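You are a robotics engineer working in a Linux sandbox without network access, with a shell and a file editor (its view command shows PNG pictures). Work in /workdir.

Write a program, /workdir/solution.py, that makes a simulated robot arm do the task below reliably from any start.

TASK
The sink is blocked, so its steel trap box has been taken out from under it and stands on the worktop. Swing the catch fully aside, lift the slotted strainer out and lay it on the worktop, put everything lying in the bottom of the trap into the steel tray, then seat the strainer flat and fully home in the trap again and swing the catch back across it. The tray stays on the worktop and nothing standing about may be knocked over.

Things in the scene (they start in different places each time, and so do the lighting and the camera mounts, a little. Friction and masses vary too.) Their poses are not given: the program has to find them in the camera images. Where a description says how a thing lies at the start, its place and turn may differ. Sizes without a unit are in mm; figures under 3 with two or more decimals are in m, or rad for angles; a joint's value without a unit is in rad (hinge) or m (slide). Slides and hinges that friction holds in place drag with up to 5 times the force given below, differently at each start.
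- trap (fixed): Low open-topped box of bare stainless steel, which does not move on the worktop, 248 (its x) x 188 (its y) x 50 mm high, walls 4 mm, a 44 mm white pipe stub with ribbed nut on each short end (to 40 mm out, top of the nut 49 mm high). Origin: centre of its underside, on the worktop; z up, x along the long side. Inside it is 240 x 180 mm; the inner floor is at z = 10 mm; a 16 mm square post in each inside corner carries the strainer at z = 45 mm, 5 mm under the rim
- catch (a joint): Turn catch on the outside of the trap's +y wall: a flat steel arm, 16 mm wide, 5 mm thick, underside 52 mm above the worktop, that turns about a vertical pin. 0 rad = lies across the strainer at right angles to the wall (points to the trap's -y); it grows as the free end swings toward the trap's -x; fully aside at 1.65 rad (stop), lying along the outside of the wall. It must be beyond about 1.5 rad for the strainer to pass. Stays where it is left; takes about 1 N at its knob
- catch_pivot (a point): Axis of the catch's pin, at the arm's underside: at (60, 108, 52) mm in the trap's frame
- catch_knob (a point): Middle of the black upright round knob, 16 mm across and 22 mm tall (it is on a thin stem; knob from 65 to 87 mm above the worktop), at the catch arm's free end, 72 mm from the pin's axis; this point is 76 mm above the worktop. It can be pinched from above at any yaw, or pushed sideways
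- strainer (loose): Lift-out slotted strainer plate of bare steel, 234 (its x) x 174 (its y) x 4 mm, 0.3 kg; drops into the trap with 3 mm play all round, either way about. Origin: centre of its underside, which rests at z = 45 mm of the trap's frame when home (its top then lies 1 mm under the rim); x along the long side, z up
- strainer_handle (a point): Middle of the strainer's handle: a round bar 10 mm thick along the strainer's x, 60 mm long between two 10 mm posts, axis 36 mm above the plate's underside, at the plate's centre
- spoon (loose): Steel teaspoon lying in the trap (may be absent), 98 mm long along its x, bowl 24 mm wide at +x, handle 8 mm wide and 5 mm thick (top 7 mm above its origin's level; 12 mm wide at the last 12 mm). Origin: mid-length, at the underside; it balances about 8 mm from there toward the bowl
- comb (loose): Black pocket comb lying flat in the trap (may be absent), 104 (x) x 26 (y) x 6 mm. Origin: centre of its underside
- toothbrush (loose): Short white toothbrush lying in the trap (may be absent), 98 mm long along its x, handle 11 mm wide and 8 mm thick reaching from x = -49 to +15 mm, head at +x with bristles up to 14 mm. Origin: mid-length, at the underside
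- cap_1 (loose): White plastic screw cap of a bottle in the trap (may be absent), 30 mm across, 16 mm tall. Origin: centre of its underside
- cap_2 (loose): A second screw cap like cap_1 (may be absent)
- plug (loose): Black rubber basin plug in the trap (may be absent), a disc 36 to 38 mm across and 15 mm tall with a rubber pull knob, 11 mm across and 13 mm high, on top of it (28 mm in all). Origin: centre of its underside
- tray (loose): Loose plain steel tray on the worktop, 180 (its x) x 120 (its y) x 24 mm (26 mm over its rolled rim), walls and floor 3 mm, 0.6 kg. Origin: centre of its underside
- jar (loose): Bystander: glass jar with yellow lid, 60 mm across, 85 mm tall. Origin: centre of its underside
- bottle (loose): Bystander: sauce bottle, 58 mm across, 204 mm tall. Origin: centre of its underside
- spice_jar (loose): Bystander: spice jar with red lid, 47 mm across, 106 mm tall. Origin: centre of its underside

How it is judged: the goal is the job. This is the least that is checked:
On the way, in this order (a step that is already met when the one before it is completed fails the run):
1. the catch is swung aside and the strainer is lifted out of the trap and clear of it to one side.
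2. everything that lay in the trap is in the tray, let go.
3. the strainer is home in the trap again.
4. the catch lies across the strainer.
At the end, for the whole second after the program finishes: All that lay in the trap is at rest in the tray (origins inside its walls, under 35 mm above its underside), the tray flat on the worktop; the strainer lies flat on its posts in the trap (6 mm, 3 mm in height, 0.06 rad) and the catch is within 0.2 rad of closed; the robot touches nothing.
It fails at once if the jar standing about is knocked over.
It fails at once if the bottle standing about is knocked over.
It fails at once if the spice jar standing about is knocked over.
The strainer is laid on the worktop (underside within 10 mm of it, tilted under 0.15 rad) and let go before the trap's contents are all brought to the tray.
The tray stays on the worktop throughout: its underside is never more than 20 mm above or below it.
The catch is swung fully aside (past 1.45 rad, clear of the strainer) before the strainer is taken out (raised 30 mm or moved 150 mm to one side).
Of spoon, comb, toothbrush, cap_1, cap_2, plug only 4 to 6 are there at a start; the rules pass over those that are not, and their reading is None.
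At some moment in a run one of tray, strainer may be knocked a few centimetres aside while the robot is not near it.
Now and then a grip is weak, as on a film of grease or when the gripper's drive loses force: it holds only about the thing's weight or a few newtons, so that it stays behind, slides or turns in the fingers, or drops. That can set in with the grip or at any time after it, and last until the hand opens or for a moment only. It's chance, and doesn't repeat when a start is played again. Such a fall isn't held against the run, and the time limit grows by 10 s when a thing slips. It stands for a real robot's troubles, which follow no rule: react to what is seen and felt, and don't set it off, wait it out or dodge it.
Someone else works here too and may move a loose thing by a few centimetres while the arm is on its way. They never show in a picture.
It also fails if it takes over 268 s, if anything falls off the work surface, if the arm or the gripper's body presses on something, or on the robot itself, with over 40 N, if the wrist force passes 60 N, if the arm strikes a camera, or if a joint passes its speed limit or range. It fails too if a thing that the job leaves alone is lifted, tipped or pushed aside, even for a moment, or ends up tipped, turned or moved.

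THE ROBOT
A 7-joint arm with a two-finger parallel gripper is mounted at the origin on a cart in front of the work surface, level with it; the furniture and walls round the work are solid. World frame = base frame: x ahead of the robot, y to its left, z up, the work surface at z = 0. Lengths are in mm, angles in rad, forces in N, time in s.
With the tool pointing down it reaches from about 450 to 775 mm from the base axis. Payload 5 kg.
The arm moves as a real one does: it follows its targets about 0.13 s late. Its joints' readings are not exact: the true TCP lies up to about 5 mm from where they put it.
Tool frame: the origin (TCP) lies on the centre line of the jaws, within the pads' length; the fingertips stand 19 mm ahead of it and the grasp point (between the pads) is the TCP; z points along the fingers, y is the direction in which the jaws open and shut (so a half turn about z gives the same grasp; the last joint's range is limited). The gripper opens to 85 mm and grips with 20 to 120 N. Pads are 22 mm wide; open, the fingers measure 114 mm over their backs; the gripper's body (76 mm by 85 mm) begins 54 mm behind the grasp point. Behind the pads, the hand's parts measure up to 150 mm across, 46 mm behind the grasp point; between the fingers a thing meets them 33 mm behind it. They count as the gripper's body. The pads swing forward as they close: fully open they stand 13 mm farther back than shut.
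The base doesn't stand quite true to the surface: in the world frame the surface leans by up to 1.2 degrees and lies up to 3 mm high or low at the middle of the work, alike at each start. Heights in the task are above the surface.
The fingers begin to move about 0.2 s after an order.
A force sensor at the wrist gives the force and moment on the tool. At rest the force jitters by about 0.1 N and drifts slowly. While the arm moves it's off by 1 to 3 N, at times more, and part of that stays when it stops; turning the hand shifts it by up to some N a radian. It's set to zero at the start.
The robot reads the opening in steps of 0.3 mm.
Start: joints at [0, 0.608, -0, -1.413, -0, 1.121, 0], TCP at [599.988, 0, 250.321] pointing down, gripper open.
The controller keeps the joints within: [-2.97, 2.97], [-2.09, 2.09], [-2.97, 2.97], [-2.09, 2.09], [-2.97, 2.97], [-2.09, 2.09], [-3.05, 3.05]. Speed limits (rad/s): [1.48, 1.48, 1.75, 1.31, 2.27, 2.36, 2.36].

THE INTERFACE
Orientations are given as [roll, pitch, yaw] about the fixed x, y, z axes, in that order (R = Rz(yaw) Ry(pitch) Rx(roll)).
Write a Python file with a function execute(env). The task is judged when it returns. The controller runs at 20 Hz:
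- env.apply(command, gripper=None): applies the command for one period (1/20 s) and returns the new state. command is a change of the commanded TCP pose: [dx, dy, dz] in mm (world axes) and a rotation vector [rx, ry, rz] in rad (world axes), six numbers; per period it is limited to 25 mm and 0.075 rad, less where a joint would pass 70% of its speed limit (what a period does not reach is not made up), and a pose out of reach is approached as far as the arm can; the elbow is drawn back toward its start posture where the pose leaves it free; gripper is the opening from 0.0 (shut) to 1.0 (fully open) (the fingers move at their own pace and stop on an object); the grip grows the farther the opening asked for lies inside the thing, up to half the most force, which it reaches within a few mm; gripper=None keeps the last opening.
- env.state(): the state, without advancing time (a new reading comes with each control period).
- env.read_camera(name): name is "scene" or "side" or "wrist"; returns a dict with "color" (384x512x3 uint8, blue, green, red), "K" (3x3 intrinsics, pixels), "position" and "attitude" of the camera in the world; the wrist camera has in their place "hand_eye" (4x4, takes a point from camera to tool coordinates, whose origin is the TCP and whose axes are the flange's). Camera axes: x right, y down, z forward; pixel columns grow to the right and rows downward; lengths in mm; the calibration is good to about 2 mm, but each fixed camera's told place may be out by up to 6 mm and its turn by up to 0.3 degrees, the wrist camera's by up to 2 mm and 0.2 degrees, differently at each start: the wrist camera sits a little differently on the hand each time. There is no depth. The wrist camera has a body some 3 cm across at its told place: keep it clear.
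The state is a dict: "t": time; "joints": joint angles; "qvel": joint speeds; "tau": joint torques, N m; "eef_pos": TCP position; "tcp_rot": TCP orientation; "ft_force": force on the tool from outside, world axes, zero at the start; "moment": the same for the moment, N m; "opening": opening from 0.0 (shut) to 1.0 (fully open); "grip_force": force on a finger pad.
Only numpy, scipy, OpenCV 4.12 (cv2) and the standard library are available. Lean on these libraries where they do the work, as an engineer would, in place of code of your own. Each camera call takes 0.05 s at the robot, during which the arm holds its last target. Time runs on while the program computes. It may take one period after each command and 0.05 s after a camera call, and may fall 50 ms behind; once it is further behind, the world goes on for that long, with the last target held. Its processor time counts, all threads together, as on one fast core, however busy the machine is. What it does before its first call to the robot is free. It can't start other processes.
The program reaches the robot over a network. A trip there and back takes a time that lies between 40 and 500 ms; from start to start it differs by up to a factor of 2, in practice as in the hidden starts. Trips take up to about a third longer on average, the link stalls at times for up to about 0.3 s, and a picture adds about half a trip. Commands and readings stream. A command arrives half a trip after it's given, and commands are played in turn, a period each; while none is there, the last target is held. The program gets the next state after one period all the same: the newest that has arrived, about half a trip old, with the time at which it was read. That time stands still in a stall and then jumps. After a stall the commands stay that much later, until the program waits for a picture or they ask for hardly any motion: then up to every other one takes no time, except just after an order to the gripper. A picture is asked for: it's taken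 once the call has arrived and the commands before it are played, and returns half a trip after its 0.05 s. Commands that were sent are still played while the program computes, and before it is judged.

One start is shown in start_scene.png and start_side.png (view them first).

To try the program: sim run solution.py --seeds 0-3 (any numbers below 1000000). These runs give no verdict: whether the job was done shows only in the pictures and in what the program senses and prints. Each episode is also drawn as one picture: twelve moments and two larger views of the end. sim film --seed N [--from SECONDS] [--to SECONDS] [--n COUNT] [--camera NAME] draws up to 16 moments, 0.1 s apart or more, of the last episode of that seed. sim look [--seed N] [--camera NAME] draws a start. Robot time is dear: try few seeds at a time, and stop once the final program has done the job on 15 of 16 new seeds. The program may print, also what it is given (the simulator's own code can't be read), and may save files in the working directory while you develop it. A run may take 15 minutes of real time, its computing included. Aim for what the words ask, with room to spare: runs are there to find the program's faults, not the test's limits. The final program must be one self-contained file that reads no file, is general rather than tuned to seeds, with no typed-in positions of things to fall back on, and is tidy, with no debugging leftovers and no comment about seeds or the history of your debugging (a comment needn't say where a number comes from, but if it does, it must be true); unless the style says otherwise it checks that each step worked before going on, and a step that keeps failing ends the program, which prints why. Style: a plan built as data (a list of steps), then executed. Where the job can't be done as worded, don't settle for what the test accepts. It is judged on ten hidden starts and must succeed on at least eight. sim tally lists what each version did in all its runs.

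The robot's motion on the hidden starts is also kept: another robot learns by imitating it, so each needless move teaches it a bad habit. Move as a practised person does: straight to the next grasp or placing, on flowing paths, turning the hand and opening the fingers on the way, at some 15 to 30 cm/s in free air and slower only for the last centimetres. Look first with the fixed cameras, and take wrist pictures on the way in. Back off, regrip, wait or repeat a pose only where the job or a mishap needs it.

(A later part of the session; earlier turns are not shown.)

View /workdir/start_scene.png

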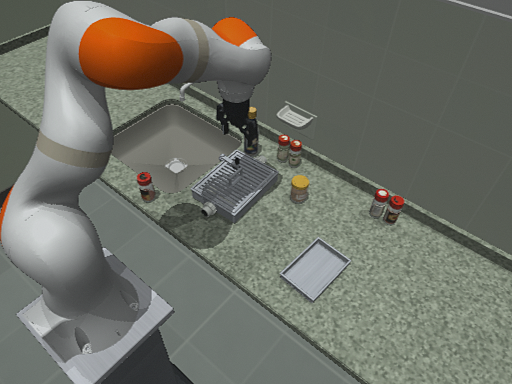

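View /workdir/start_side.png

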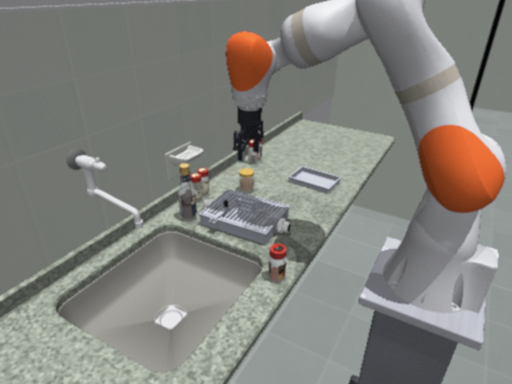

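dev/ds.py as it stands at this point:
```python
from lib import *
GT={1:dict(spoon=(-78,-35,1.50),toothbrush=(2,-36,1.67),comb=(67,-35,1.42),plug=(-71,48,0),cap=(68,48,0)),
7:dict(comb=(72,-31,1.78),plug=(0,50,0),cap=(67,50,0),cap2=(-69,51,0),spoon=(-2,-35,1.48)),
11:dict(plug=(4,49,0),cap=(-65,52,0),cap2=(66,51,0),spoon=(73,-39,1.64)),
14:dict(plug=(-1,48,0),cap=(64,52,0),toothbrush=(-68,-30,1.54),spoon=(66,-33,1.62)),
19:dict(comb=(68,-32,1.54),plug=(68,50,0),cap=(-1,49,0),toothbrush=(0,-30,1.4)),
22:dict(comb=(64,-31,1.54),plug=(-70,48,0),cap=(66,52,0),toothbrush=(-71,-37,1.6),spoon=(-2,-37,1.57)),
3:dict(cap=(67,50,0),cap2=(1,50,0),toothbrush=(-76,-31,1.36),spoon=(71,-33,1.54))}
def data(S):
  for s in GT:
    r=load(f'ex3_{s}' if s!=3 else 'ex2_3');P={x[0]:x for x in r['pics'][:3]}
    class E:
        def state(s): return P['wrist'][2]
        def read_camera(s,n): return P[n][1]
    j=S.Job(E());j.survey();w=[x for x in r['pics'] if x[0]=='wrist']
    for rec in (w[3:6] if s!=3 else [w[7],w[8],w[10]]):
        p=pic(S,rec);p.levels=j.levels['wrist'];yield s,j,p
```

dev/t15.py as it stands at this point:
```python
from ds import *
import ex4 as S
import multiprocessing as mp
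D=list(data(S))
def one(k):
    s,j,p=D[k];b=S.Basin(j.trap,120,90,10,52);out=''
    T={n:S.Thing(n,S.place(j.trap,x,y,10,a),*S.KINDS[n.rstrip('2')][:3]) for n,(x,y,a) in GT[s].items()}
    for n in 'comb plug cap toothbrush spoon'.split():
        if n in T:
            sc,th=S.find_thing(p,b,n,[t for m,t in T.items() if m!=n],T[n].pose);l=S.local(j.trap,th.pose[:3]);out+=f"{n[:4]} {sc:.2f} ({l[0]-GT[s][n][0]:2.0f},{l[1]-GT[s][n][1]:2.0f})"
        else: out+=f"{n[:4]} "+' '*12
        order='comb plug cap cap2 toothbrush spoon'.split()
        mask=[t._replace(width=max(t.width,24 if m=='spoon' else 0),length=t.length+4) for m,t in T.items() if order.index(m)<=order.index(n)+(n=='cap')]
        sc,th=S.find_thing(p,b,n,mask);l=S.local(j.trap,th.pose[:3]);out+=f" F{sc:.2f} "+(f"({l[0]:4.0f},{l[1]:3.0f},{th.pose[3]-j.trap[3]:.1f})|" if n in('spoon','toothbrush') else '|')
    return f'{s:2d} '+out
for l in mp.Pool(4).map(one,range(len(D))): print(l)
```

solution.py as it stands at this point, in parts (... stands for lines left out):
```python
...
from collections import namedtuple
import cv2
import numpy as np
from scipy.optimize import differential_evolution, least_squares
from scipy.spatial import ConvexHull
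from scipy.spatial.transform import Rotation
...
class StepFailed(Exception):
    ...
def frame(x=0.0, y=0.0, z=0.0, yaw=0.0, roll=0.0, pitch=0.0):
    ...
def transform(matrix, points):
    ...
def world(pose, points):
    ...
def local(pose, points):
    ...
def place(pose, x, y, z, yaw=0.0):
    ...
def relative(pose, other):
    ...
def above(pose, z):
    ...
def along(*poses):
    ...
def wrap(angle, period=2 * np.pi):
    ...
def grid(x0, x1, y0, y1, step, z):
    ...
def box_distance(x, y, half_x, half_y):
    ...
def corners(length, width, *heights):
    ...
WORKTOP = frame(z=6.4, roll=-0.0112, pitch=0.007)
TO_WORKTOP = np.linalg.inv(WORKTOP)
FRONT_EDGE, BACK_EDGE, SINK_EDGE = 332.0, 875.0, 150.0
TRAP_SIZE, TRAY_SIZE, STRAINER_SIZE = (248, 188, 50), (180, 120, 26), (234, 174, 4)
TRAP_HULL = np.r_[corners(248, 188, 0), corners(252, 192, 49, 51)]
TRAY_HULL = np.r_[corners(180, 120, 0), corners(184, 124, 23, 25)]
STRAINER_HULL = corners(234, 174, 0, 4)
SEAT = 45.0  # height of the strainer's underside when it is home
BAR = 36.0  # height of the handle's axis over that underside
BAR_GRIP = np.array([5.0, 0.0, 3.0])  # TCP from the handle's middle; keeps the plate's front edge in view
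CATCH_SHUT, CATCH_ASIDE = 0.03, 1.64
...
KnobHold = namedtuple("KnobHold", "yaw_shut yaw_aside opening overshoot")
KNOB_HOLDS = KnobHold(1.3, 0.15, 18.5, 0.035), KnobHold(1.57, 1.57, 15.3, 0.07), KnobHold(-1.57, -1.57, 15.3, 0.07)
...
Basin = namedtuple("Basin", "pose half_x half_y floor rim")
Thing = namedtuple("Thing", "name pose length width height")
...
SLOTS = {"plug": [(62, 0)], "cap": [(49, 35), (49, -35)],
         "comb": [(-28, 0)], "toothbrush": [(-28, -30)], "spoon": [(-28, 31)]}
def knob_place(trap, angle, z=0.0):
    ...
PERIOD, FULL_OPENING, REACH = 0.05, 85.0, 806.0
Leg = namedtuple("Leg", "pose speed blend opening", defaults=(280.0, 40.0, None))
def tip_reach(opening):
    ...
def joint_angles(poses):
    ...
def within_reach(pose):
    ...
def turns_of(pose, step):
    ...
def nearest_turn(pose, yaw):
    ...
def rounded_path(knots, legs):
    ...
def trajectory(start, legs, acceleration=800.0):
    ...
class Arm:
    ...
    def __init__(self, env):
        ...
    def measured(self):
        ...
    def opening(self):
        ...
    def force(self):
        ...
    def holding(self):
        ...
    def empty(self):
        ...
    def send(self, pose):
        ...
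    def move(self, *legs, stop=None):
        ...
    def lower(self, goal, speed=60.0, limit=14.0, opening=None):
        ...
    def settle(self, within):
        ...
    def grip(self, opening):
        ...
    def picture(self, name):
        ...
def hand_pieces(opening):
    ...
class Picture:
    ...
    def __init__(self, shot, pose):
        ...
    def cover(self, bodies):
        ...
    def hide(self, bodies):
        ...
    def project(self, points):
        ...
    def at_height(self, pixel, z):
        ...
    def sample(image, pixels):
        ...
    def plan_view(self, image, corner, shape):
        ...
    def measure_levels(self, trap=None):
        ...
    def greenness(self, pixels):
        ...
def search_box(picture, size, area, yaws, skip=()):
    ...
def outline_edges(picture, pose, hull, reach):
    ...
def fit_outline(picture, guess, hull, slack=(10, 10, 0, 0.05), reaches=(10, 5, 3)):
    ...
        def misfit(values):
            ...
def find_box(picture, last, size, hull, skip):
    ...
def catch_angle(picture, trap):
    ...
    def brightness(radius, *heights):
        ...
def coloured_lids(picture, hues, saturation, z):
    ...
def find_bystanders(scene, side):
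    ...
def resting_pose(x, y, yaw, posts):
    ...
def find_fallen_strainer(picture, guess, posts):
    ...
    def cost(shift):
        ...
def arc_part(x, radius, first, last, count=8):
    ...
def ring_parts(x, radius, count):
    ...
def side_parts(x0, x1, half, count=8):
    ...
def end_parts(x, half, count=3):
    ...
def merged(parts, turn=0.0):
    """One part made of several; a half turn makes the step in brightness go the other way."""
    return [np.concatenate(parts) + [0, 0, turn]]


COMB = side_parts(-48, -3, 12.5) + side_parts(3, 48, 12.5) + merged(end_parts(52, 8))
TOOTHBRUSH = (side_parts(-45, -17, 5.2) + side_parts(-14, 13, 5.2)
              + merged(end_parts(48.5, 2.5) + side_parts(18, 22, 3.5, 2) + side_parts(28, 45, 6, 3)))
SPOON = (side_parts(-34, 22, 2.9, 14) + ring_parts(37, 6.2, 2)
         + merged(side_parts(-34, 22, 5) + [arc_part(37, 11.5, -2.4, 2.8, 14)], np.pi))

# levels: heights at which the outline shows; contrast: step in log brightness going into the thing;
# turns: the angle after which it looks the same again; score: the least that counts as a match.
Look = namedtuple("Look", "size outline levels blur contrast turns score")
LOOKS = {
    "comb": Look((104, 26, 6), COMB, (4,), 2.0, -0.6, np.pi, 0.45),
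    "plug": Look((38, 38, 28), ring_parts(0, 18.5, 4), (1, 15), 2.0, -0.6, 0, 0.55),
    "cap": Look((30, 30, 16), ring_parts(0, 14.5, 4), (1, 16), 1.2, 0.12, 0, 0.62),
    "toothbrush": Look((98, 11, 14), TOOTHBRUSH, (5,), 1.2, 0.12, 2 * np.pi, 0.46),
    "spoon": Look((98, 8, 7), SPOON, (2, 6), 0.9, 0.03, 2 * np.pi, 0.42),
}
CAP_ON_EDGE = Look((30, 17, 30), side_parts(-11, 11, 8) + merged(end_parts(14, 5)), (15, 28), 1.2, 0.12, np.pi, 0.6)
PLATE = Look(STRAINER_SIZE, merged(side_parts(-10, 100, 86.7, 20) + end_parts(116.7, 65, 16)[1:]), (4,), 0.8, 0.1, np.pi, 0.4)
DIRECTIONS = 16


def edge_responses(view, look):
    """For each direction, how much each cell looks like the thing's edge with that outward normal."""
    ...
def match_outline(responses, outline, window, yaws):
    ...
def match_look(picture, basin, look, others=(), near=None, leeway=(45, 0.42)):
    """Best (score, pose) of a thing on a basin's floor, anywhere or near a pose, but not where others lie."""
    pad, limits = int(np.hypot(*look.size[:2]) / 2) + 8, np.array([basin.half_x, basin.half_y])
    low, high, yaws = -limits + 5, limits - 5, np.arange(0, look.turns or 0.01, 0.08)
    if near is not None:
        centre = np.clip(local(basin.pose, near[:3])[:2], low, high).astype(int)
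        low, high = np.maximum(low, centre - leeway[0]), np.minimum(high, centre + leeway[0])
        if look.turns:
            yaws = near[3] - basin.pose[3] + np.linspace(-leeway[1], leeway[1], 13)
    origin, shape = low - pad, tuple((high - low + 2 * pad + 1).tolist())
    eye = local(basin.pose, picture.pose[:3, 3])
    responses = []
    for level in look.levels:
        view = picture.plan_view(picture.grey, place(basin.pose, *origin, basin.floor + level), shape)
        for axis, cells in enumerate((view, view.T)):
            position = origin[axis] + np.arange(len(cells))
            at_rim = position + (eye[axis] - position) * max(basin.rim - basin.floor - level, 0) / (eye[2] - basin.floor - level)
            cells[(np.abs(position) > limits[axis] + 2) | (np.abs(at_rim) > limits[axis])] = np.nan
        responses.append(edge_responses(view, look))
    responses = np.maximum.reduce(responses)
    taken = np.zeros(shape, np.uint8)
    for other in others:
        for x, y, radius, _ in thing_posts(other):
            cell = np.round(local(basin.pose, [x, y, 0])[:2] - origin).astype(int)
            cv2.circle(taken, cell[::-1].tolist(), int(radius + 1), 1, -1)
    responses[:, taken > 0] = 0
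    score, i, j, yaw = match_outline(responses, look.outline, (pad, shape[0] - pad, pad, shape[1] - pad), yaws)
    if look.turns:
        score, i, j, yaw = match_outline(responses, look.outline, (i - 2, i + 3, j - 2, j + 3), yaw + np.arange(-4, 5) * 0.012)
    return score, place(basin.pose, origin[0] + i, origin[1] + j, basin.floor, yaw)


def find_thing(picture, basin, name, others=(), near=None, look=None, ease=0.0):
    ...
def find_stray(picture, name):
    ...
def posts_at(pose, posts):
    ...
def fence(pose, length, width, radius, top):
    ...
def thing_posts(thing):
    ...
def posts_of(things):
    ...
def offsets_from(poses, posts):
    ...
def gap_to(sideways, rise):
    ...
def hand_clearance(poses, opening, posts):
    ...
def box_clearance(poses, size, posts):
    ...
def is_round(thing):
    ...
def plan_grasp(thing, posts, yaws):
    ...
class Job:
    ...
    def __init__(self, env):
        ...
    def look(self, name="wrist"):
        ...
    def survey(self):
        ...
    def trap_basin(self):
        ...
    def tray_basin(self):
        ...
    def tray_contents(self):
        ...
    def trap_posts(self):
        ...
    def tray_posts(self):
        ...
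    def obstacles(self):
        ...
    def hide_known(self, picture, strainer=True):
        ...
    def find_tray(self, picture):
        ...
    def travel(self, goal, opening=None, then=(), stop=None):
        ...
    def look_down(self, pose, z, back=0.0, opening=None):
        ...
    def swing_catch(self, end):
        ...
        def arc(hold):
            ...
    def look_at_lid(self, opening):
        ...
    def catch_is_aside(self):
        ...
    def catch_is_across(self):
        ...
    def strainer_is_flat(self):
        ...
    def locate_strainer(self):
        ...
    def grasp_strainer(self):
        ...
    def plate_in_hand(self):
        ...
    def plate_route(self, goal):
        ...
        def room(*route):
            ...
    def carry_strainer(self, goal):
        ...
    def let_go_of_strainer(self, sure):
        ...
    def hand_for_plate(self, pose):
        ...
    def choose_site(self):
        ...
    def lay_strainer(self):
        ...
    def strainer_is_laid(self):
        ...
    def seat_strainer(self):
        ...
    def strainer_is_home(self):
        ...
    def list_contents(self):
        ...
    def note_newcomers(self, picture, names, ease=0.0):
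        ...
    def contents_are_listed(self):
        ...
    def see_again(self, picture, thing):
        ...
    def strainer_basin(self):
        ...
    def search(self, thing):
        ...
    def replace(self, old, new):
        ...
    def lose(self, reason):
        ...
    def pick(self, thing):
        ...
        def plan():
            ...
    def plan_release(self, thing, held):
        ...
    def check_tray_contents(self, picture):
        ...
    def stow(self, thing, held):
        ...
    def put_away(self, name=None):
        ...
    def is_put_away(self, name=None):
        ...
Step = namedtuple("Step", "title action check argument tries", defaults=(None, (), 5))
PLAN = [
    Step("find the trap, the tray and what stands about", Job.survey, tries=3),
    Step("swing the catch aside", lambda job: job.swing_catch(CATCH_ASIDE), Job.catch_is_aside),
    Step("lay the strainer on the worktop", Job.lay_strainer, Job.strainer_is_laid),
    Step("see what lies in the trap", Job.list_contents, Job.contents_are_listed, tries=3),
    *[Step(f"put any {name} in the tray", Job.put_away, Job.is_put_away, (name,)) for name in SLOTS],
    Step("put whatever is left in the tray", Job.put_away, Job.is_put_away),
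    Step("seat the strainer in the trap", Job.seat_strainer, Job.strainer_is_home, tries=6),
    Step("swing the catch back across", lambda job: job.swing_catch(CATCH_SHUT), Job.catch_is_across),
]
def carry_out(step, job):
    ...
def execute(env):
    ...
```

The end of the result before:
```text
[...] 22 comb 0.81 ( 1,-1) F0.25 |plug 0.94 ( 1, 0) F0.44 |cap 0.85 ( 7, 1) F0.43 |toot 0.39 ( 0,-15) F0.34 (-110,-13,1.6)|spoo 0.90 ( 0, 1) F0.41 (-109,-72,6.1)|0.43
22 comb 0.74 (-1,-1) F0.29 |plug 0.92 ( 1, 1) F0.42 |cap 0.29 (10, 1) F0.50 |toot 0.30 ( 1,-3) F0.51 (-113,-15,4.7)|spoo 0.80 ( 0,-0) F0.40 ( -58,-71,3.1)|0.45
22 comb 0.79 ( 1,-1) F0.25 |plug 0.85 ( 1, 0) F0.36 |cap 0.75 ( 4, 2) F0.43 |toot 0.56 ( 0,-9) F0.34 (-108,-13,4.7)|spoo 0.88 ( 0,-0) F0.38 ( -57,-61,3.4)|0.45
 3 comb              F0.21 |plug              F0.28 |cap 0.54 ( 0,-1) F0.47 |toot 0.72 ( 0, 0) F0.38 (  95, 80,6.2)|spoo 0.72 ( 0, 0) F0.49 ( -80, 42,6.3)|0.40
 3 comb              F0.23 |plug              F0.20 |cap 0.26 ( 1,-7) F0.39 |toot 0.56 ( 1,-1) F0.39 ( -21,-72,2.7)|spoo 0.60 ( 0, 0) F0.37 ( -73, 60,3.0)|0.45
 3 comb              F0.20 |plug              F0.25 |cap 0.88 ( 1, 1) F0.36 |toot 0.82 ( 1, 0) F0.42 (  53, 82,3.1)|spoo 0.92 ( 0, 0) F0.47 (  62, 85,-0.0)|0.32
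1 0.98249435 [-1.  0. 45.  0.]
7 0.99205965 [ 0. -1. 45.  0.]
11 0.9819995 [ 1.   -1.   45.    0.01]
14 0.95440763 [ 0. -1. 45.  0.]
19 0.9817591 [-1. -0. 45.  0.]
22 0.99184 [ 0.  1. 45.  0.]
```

```bash
cd /workdir; python3 - <<'E'
s=open('solution.py').read()
s=s.replace('''    responses = np.maximum.reduce(responses)
''','''    responses, lower = responses[0], responses[-1]
    if len(look.levels) > 1:
        x, y = np.ogrid[:shape[0], :shape[1]]
        for k, angle in enumerate(np.arange(DIRECTIONS) * 2 * np.pi / DIRECTIONS):
            facing = (eye[0] - origin[0] - x) * np.cos(angle) + (eye[1] - origin[1] - y) * np.sin(angle) > 0
            np.maximum(responses[k], lower[k], out=responses[k], where=facing)
''')
s=s.replace("(1, 15), 2.0","(15, 1), 2.0").replace("(1, 16), 1.2","(16, 1), 1.2").replace("(15, 28), 1.2","(22,), 1.2").replace("SPOON, (2, 6)","SPOON, (5,)")
s=s.replace("# levels: heights at which the outline shows;","# levels: heights of the outline and of a lower one on the camera's side;")
open('solution.py','w').write(s)
E
cd dev; cat > t18.py <<'E'
from ds import *
sys.path.insert(0,'/workdir');import solution as S
GT[14]['spoon']=(74,-33,1.62);GT[11]['spoon']=(73,-35,1.64);GT[22]['toothbrush']=(-71,-31,1.62)
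import multiprocessing as mp
D=list(data(S))
order='comb plug cap cap2 toothbrush spoon'.split()
def ev(a):
    n,look=a;tp=[];fp=[];er=[]
    for k,(s,j,p) in enumerate(D):
        b=j.trap_basin();T={m:S.Thing(m.rstrip('2'),S.place(j.trap,x,y,10,a),*S.LOOKS[m.rstrip('2')].size) for m,(x,y,a) in GT[s].items()}
        if n in T:
            sc,th=S.match_look(p,b,look,[t for m,t in T.items() if m!=n],T[n].pose,(15,.2));tp.append(sc);er.append(np.hypot(*(th-T[n].pose)[:2]))
        mask=[t._replace(width=t.width+4,length=t.length+4) if m.startswith(n) else t for m,t in T.items() if order.index(m)<=order.index(n)+(n=='cap')]
        fp.append(S.match_look(p,b,look,mask)[0])
    return np.sort(tp)[:7],np.sort(fp)[::-1][:4],np.sort(er)[::-1][:3].round()
C=[];L=S.LOOKS
for h in(4.2,4.7,5.2):
  for bl in(.8,1.1):
    for c in(.06,.12):
        o=S.side_parts(-45,-17,h)+S.side_parts(-14,13,h)+S.merged(S.end_parts(48,2.5)+S.side_parts(18,22,h-1.8,2)+S.side_parts(28,45,h+.8,3))
        C.append(((h,bl,c),'toothbrush',L['toothbrush']._replace(outline=o,blur=bl,contrast=c,levels=(6,))))
for lv in((4,),(5,),(6,),(6,2)):
  for c in(.02,.035):
    C.append(((lv,c),'spoon',L['spoon']._replace(levels=lv,contrast=c)))
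C+=[(0,'cap',L['cap']),(0,'plug',L['plug'])]
for c,r in zip(C,mp.Pool(4).map(ev,[c[1:] for c in C])): print(c[:2],*r)
E
python3 t18.py
```

```text
((4.2, 0.8, 0.06), 'toothbrush') [0.55 0.61 0.65 0.68 0.68 0.68 0.73] [0.59 0.5  0.5  0.48] [7. 2. 2.]
((4.2, 0.8, 0.12), 'toothbrush') [0.47 0.55 0.56 0.6  0.62 0.62 0.63] [0.52 0.45 0.41 0.39] [7. 2. 2.]
((4.2, 1.1, 0.06), 'toothbrush') [0.56 0.59 0.66 0.67 0.67 0.7  0.76] [0.6  0.54 0.52 0.52] [7. 2. 2.]
((4.2, 1.1, 0.12), 'toothbrush') [0.49 0.54 0.58 0.61 0.62 0.64 0.68] [0.55 0.49 0.44 0.42] [7. 2. 2.]
((4.7, 0.8, 0.06), 'toothbrush') [0.47 0.56 0.58 0.68 0.69 0.72 0.72] [0.59 0.52 0.51 0.44] [7. 3. 2.]
((4.7, 0.8, 0.12), 'toothbrush') [0.43 0.48 0.55 0.61 0.62 0.63 0.64] [0.53 0.49 0.45 0.39] [2. 2. 2.]
((4.7, 1.1, 0.06), 'toothbrush') [0.47 0.58 0.6  0.65 0.65 0.72 0.74] [0.6  0.52 0.5  0.45] [3. 2. 2.]
((4.7, 1.1, 0.12), 'toothbrush') [0.43 0.51 0.53 0.58 0.61 0.66 0.67] [0.55 0.5  0.43 0.4 ] [2. 2. 2.]
((5.2, 0.8, 0.06), 'toothbrush') [0.26 0.43 0.6  0.63 0.65 0.69 0.7 ] [0.59 0.53 0.52 0.45] [17.  7.  2.]
((5.2, 0.8, 0.12), 'toothbrush') [0.22 0.35 0.52 0.57 0.58 0.58 0.6 ] [0.53 0.49 0.46 0.4 ] [17.  7.  2.]
((5.2, 1.1, 0.06), 'toothbrush') [0.33 0.43 0.6  0.65 0.67 0.7  0.71] [0.57 0.53 0.53 0.48] [11.  7.  7.]
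((5.2, 1.1, 0.12), 'toothbrush') [0.28 0.36 0.55 0.58 0.58 0.63 0.63] [0.51 0.5  0.44 0.42] [7. 2. 2.]
(((4,), 0.02), 'spoon') [0.41 0.44 0.45 0.58 0.61 0.65 0.66] [0.39 0.36 0.35 0.35] [2. 1. 1.]
(((4,), 0.035), 'spoon') [0.4  0.41 0.44 0.48 0.58 0.58 0.6 ] [0.33 0.33 0.32 0.32] [1. 1. 1.]
(((5,), 0.02), 'spoon') [0.43 0.43 0.48 0.53 0.59 0.6  0.6 ] [0.4  0.37 0.37 0.36] [1. 1. 1.]
(((5,), 0.035), 'spoon') [0.4  0.42 0.44 0.45 0.51 0.55 0.56] [0.33 0.33 0.32 0.32] [1. 1. 1.]
(((6,), 0.02), 'spoon') [0.43 0.44 0.46 0.5  0.56 0.63 0.66] [0.42 0.41 0.36 0.36] [2. 2. 2.]
(((6,), 0.035), 'spoon') [0.4  0.4  0.42 0.42 0.53 0.58 0.59] [0.36 0.34 0.34 0.32] [2. 2. 2.]
(((6, 2), 0.02), 'spoon') [0.48 0.51 0.51 0.53 0.58 0.66 0.66] [0.46 0.44 0.41 0.4 ] [2. 2. 2.]
(((6, 2), 0.035), 'spoon') [0.43 0.45 0.45 0.49 0.54 0.58 0.6 ] [0.41 0.38 0.36 0.35] [2. 2. 1.]
(0, 'cap') [0.24 0.24 0.25 0.29 0.29 0.3  0.4 ] [0.5  0.48 0.45 0.45] [10.  9.  7.]
(0, 'plug') [0.39 0.72 0.73 0.74 0.75 0.78 0.78] [0.39 0.32 0.3  0.3 ] [10.  4.  4.]
```

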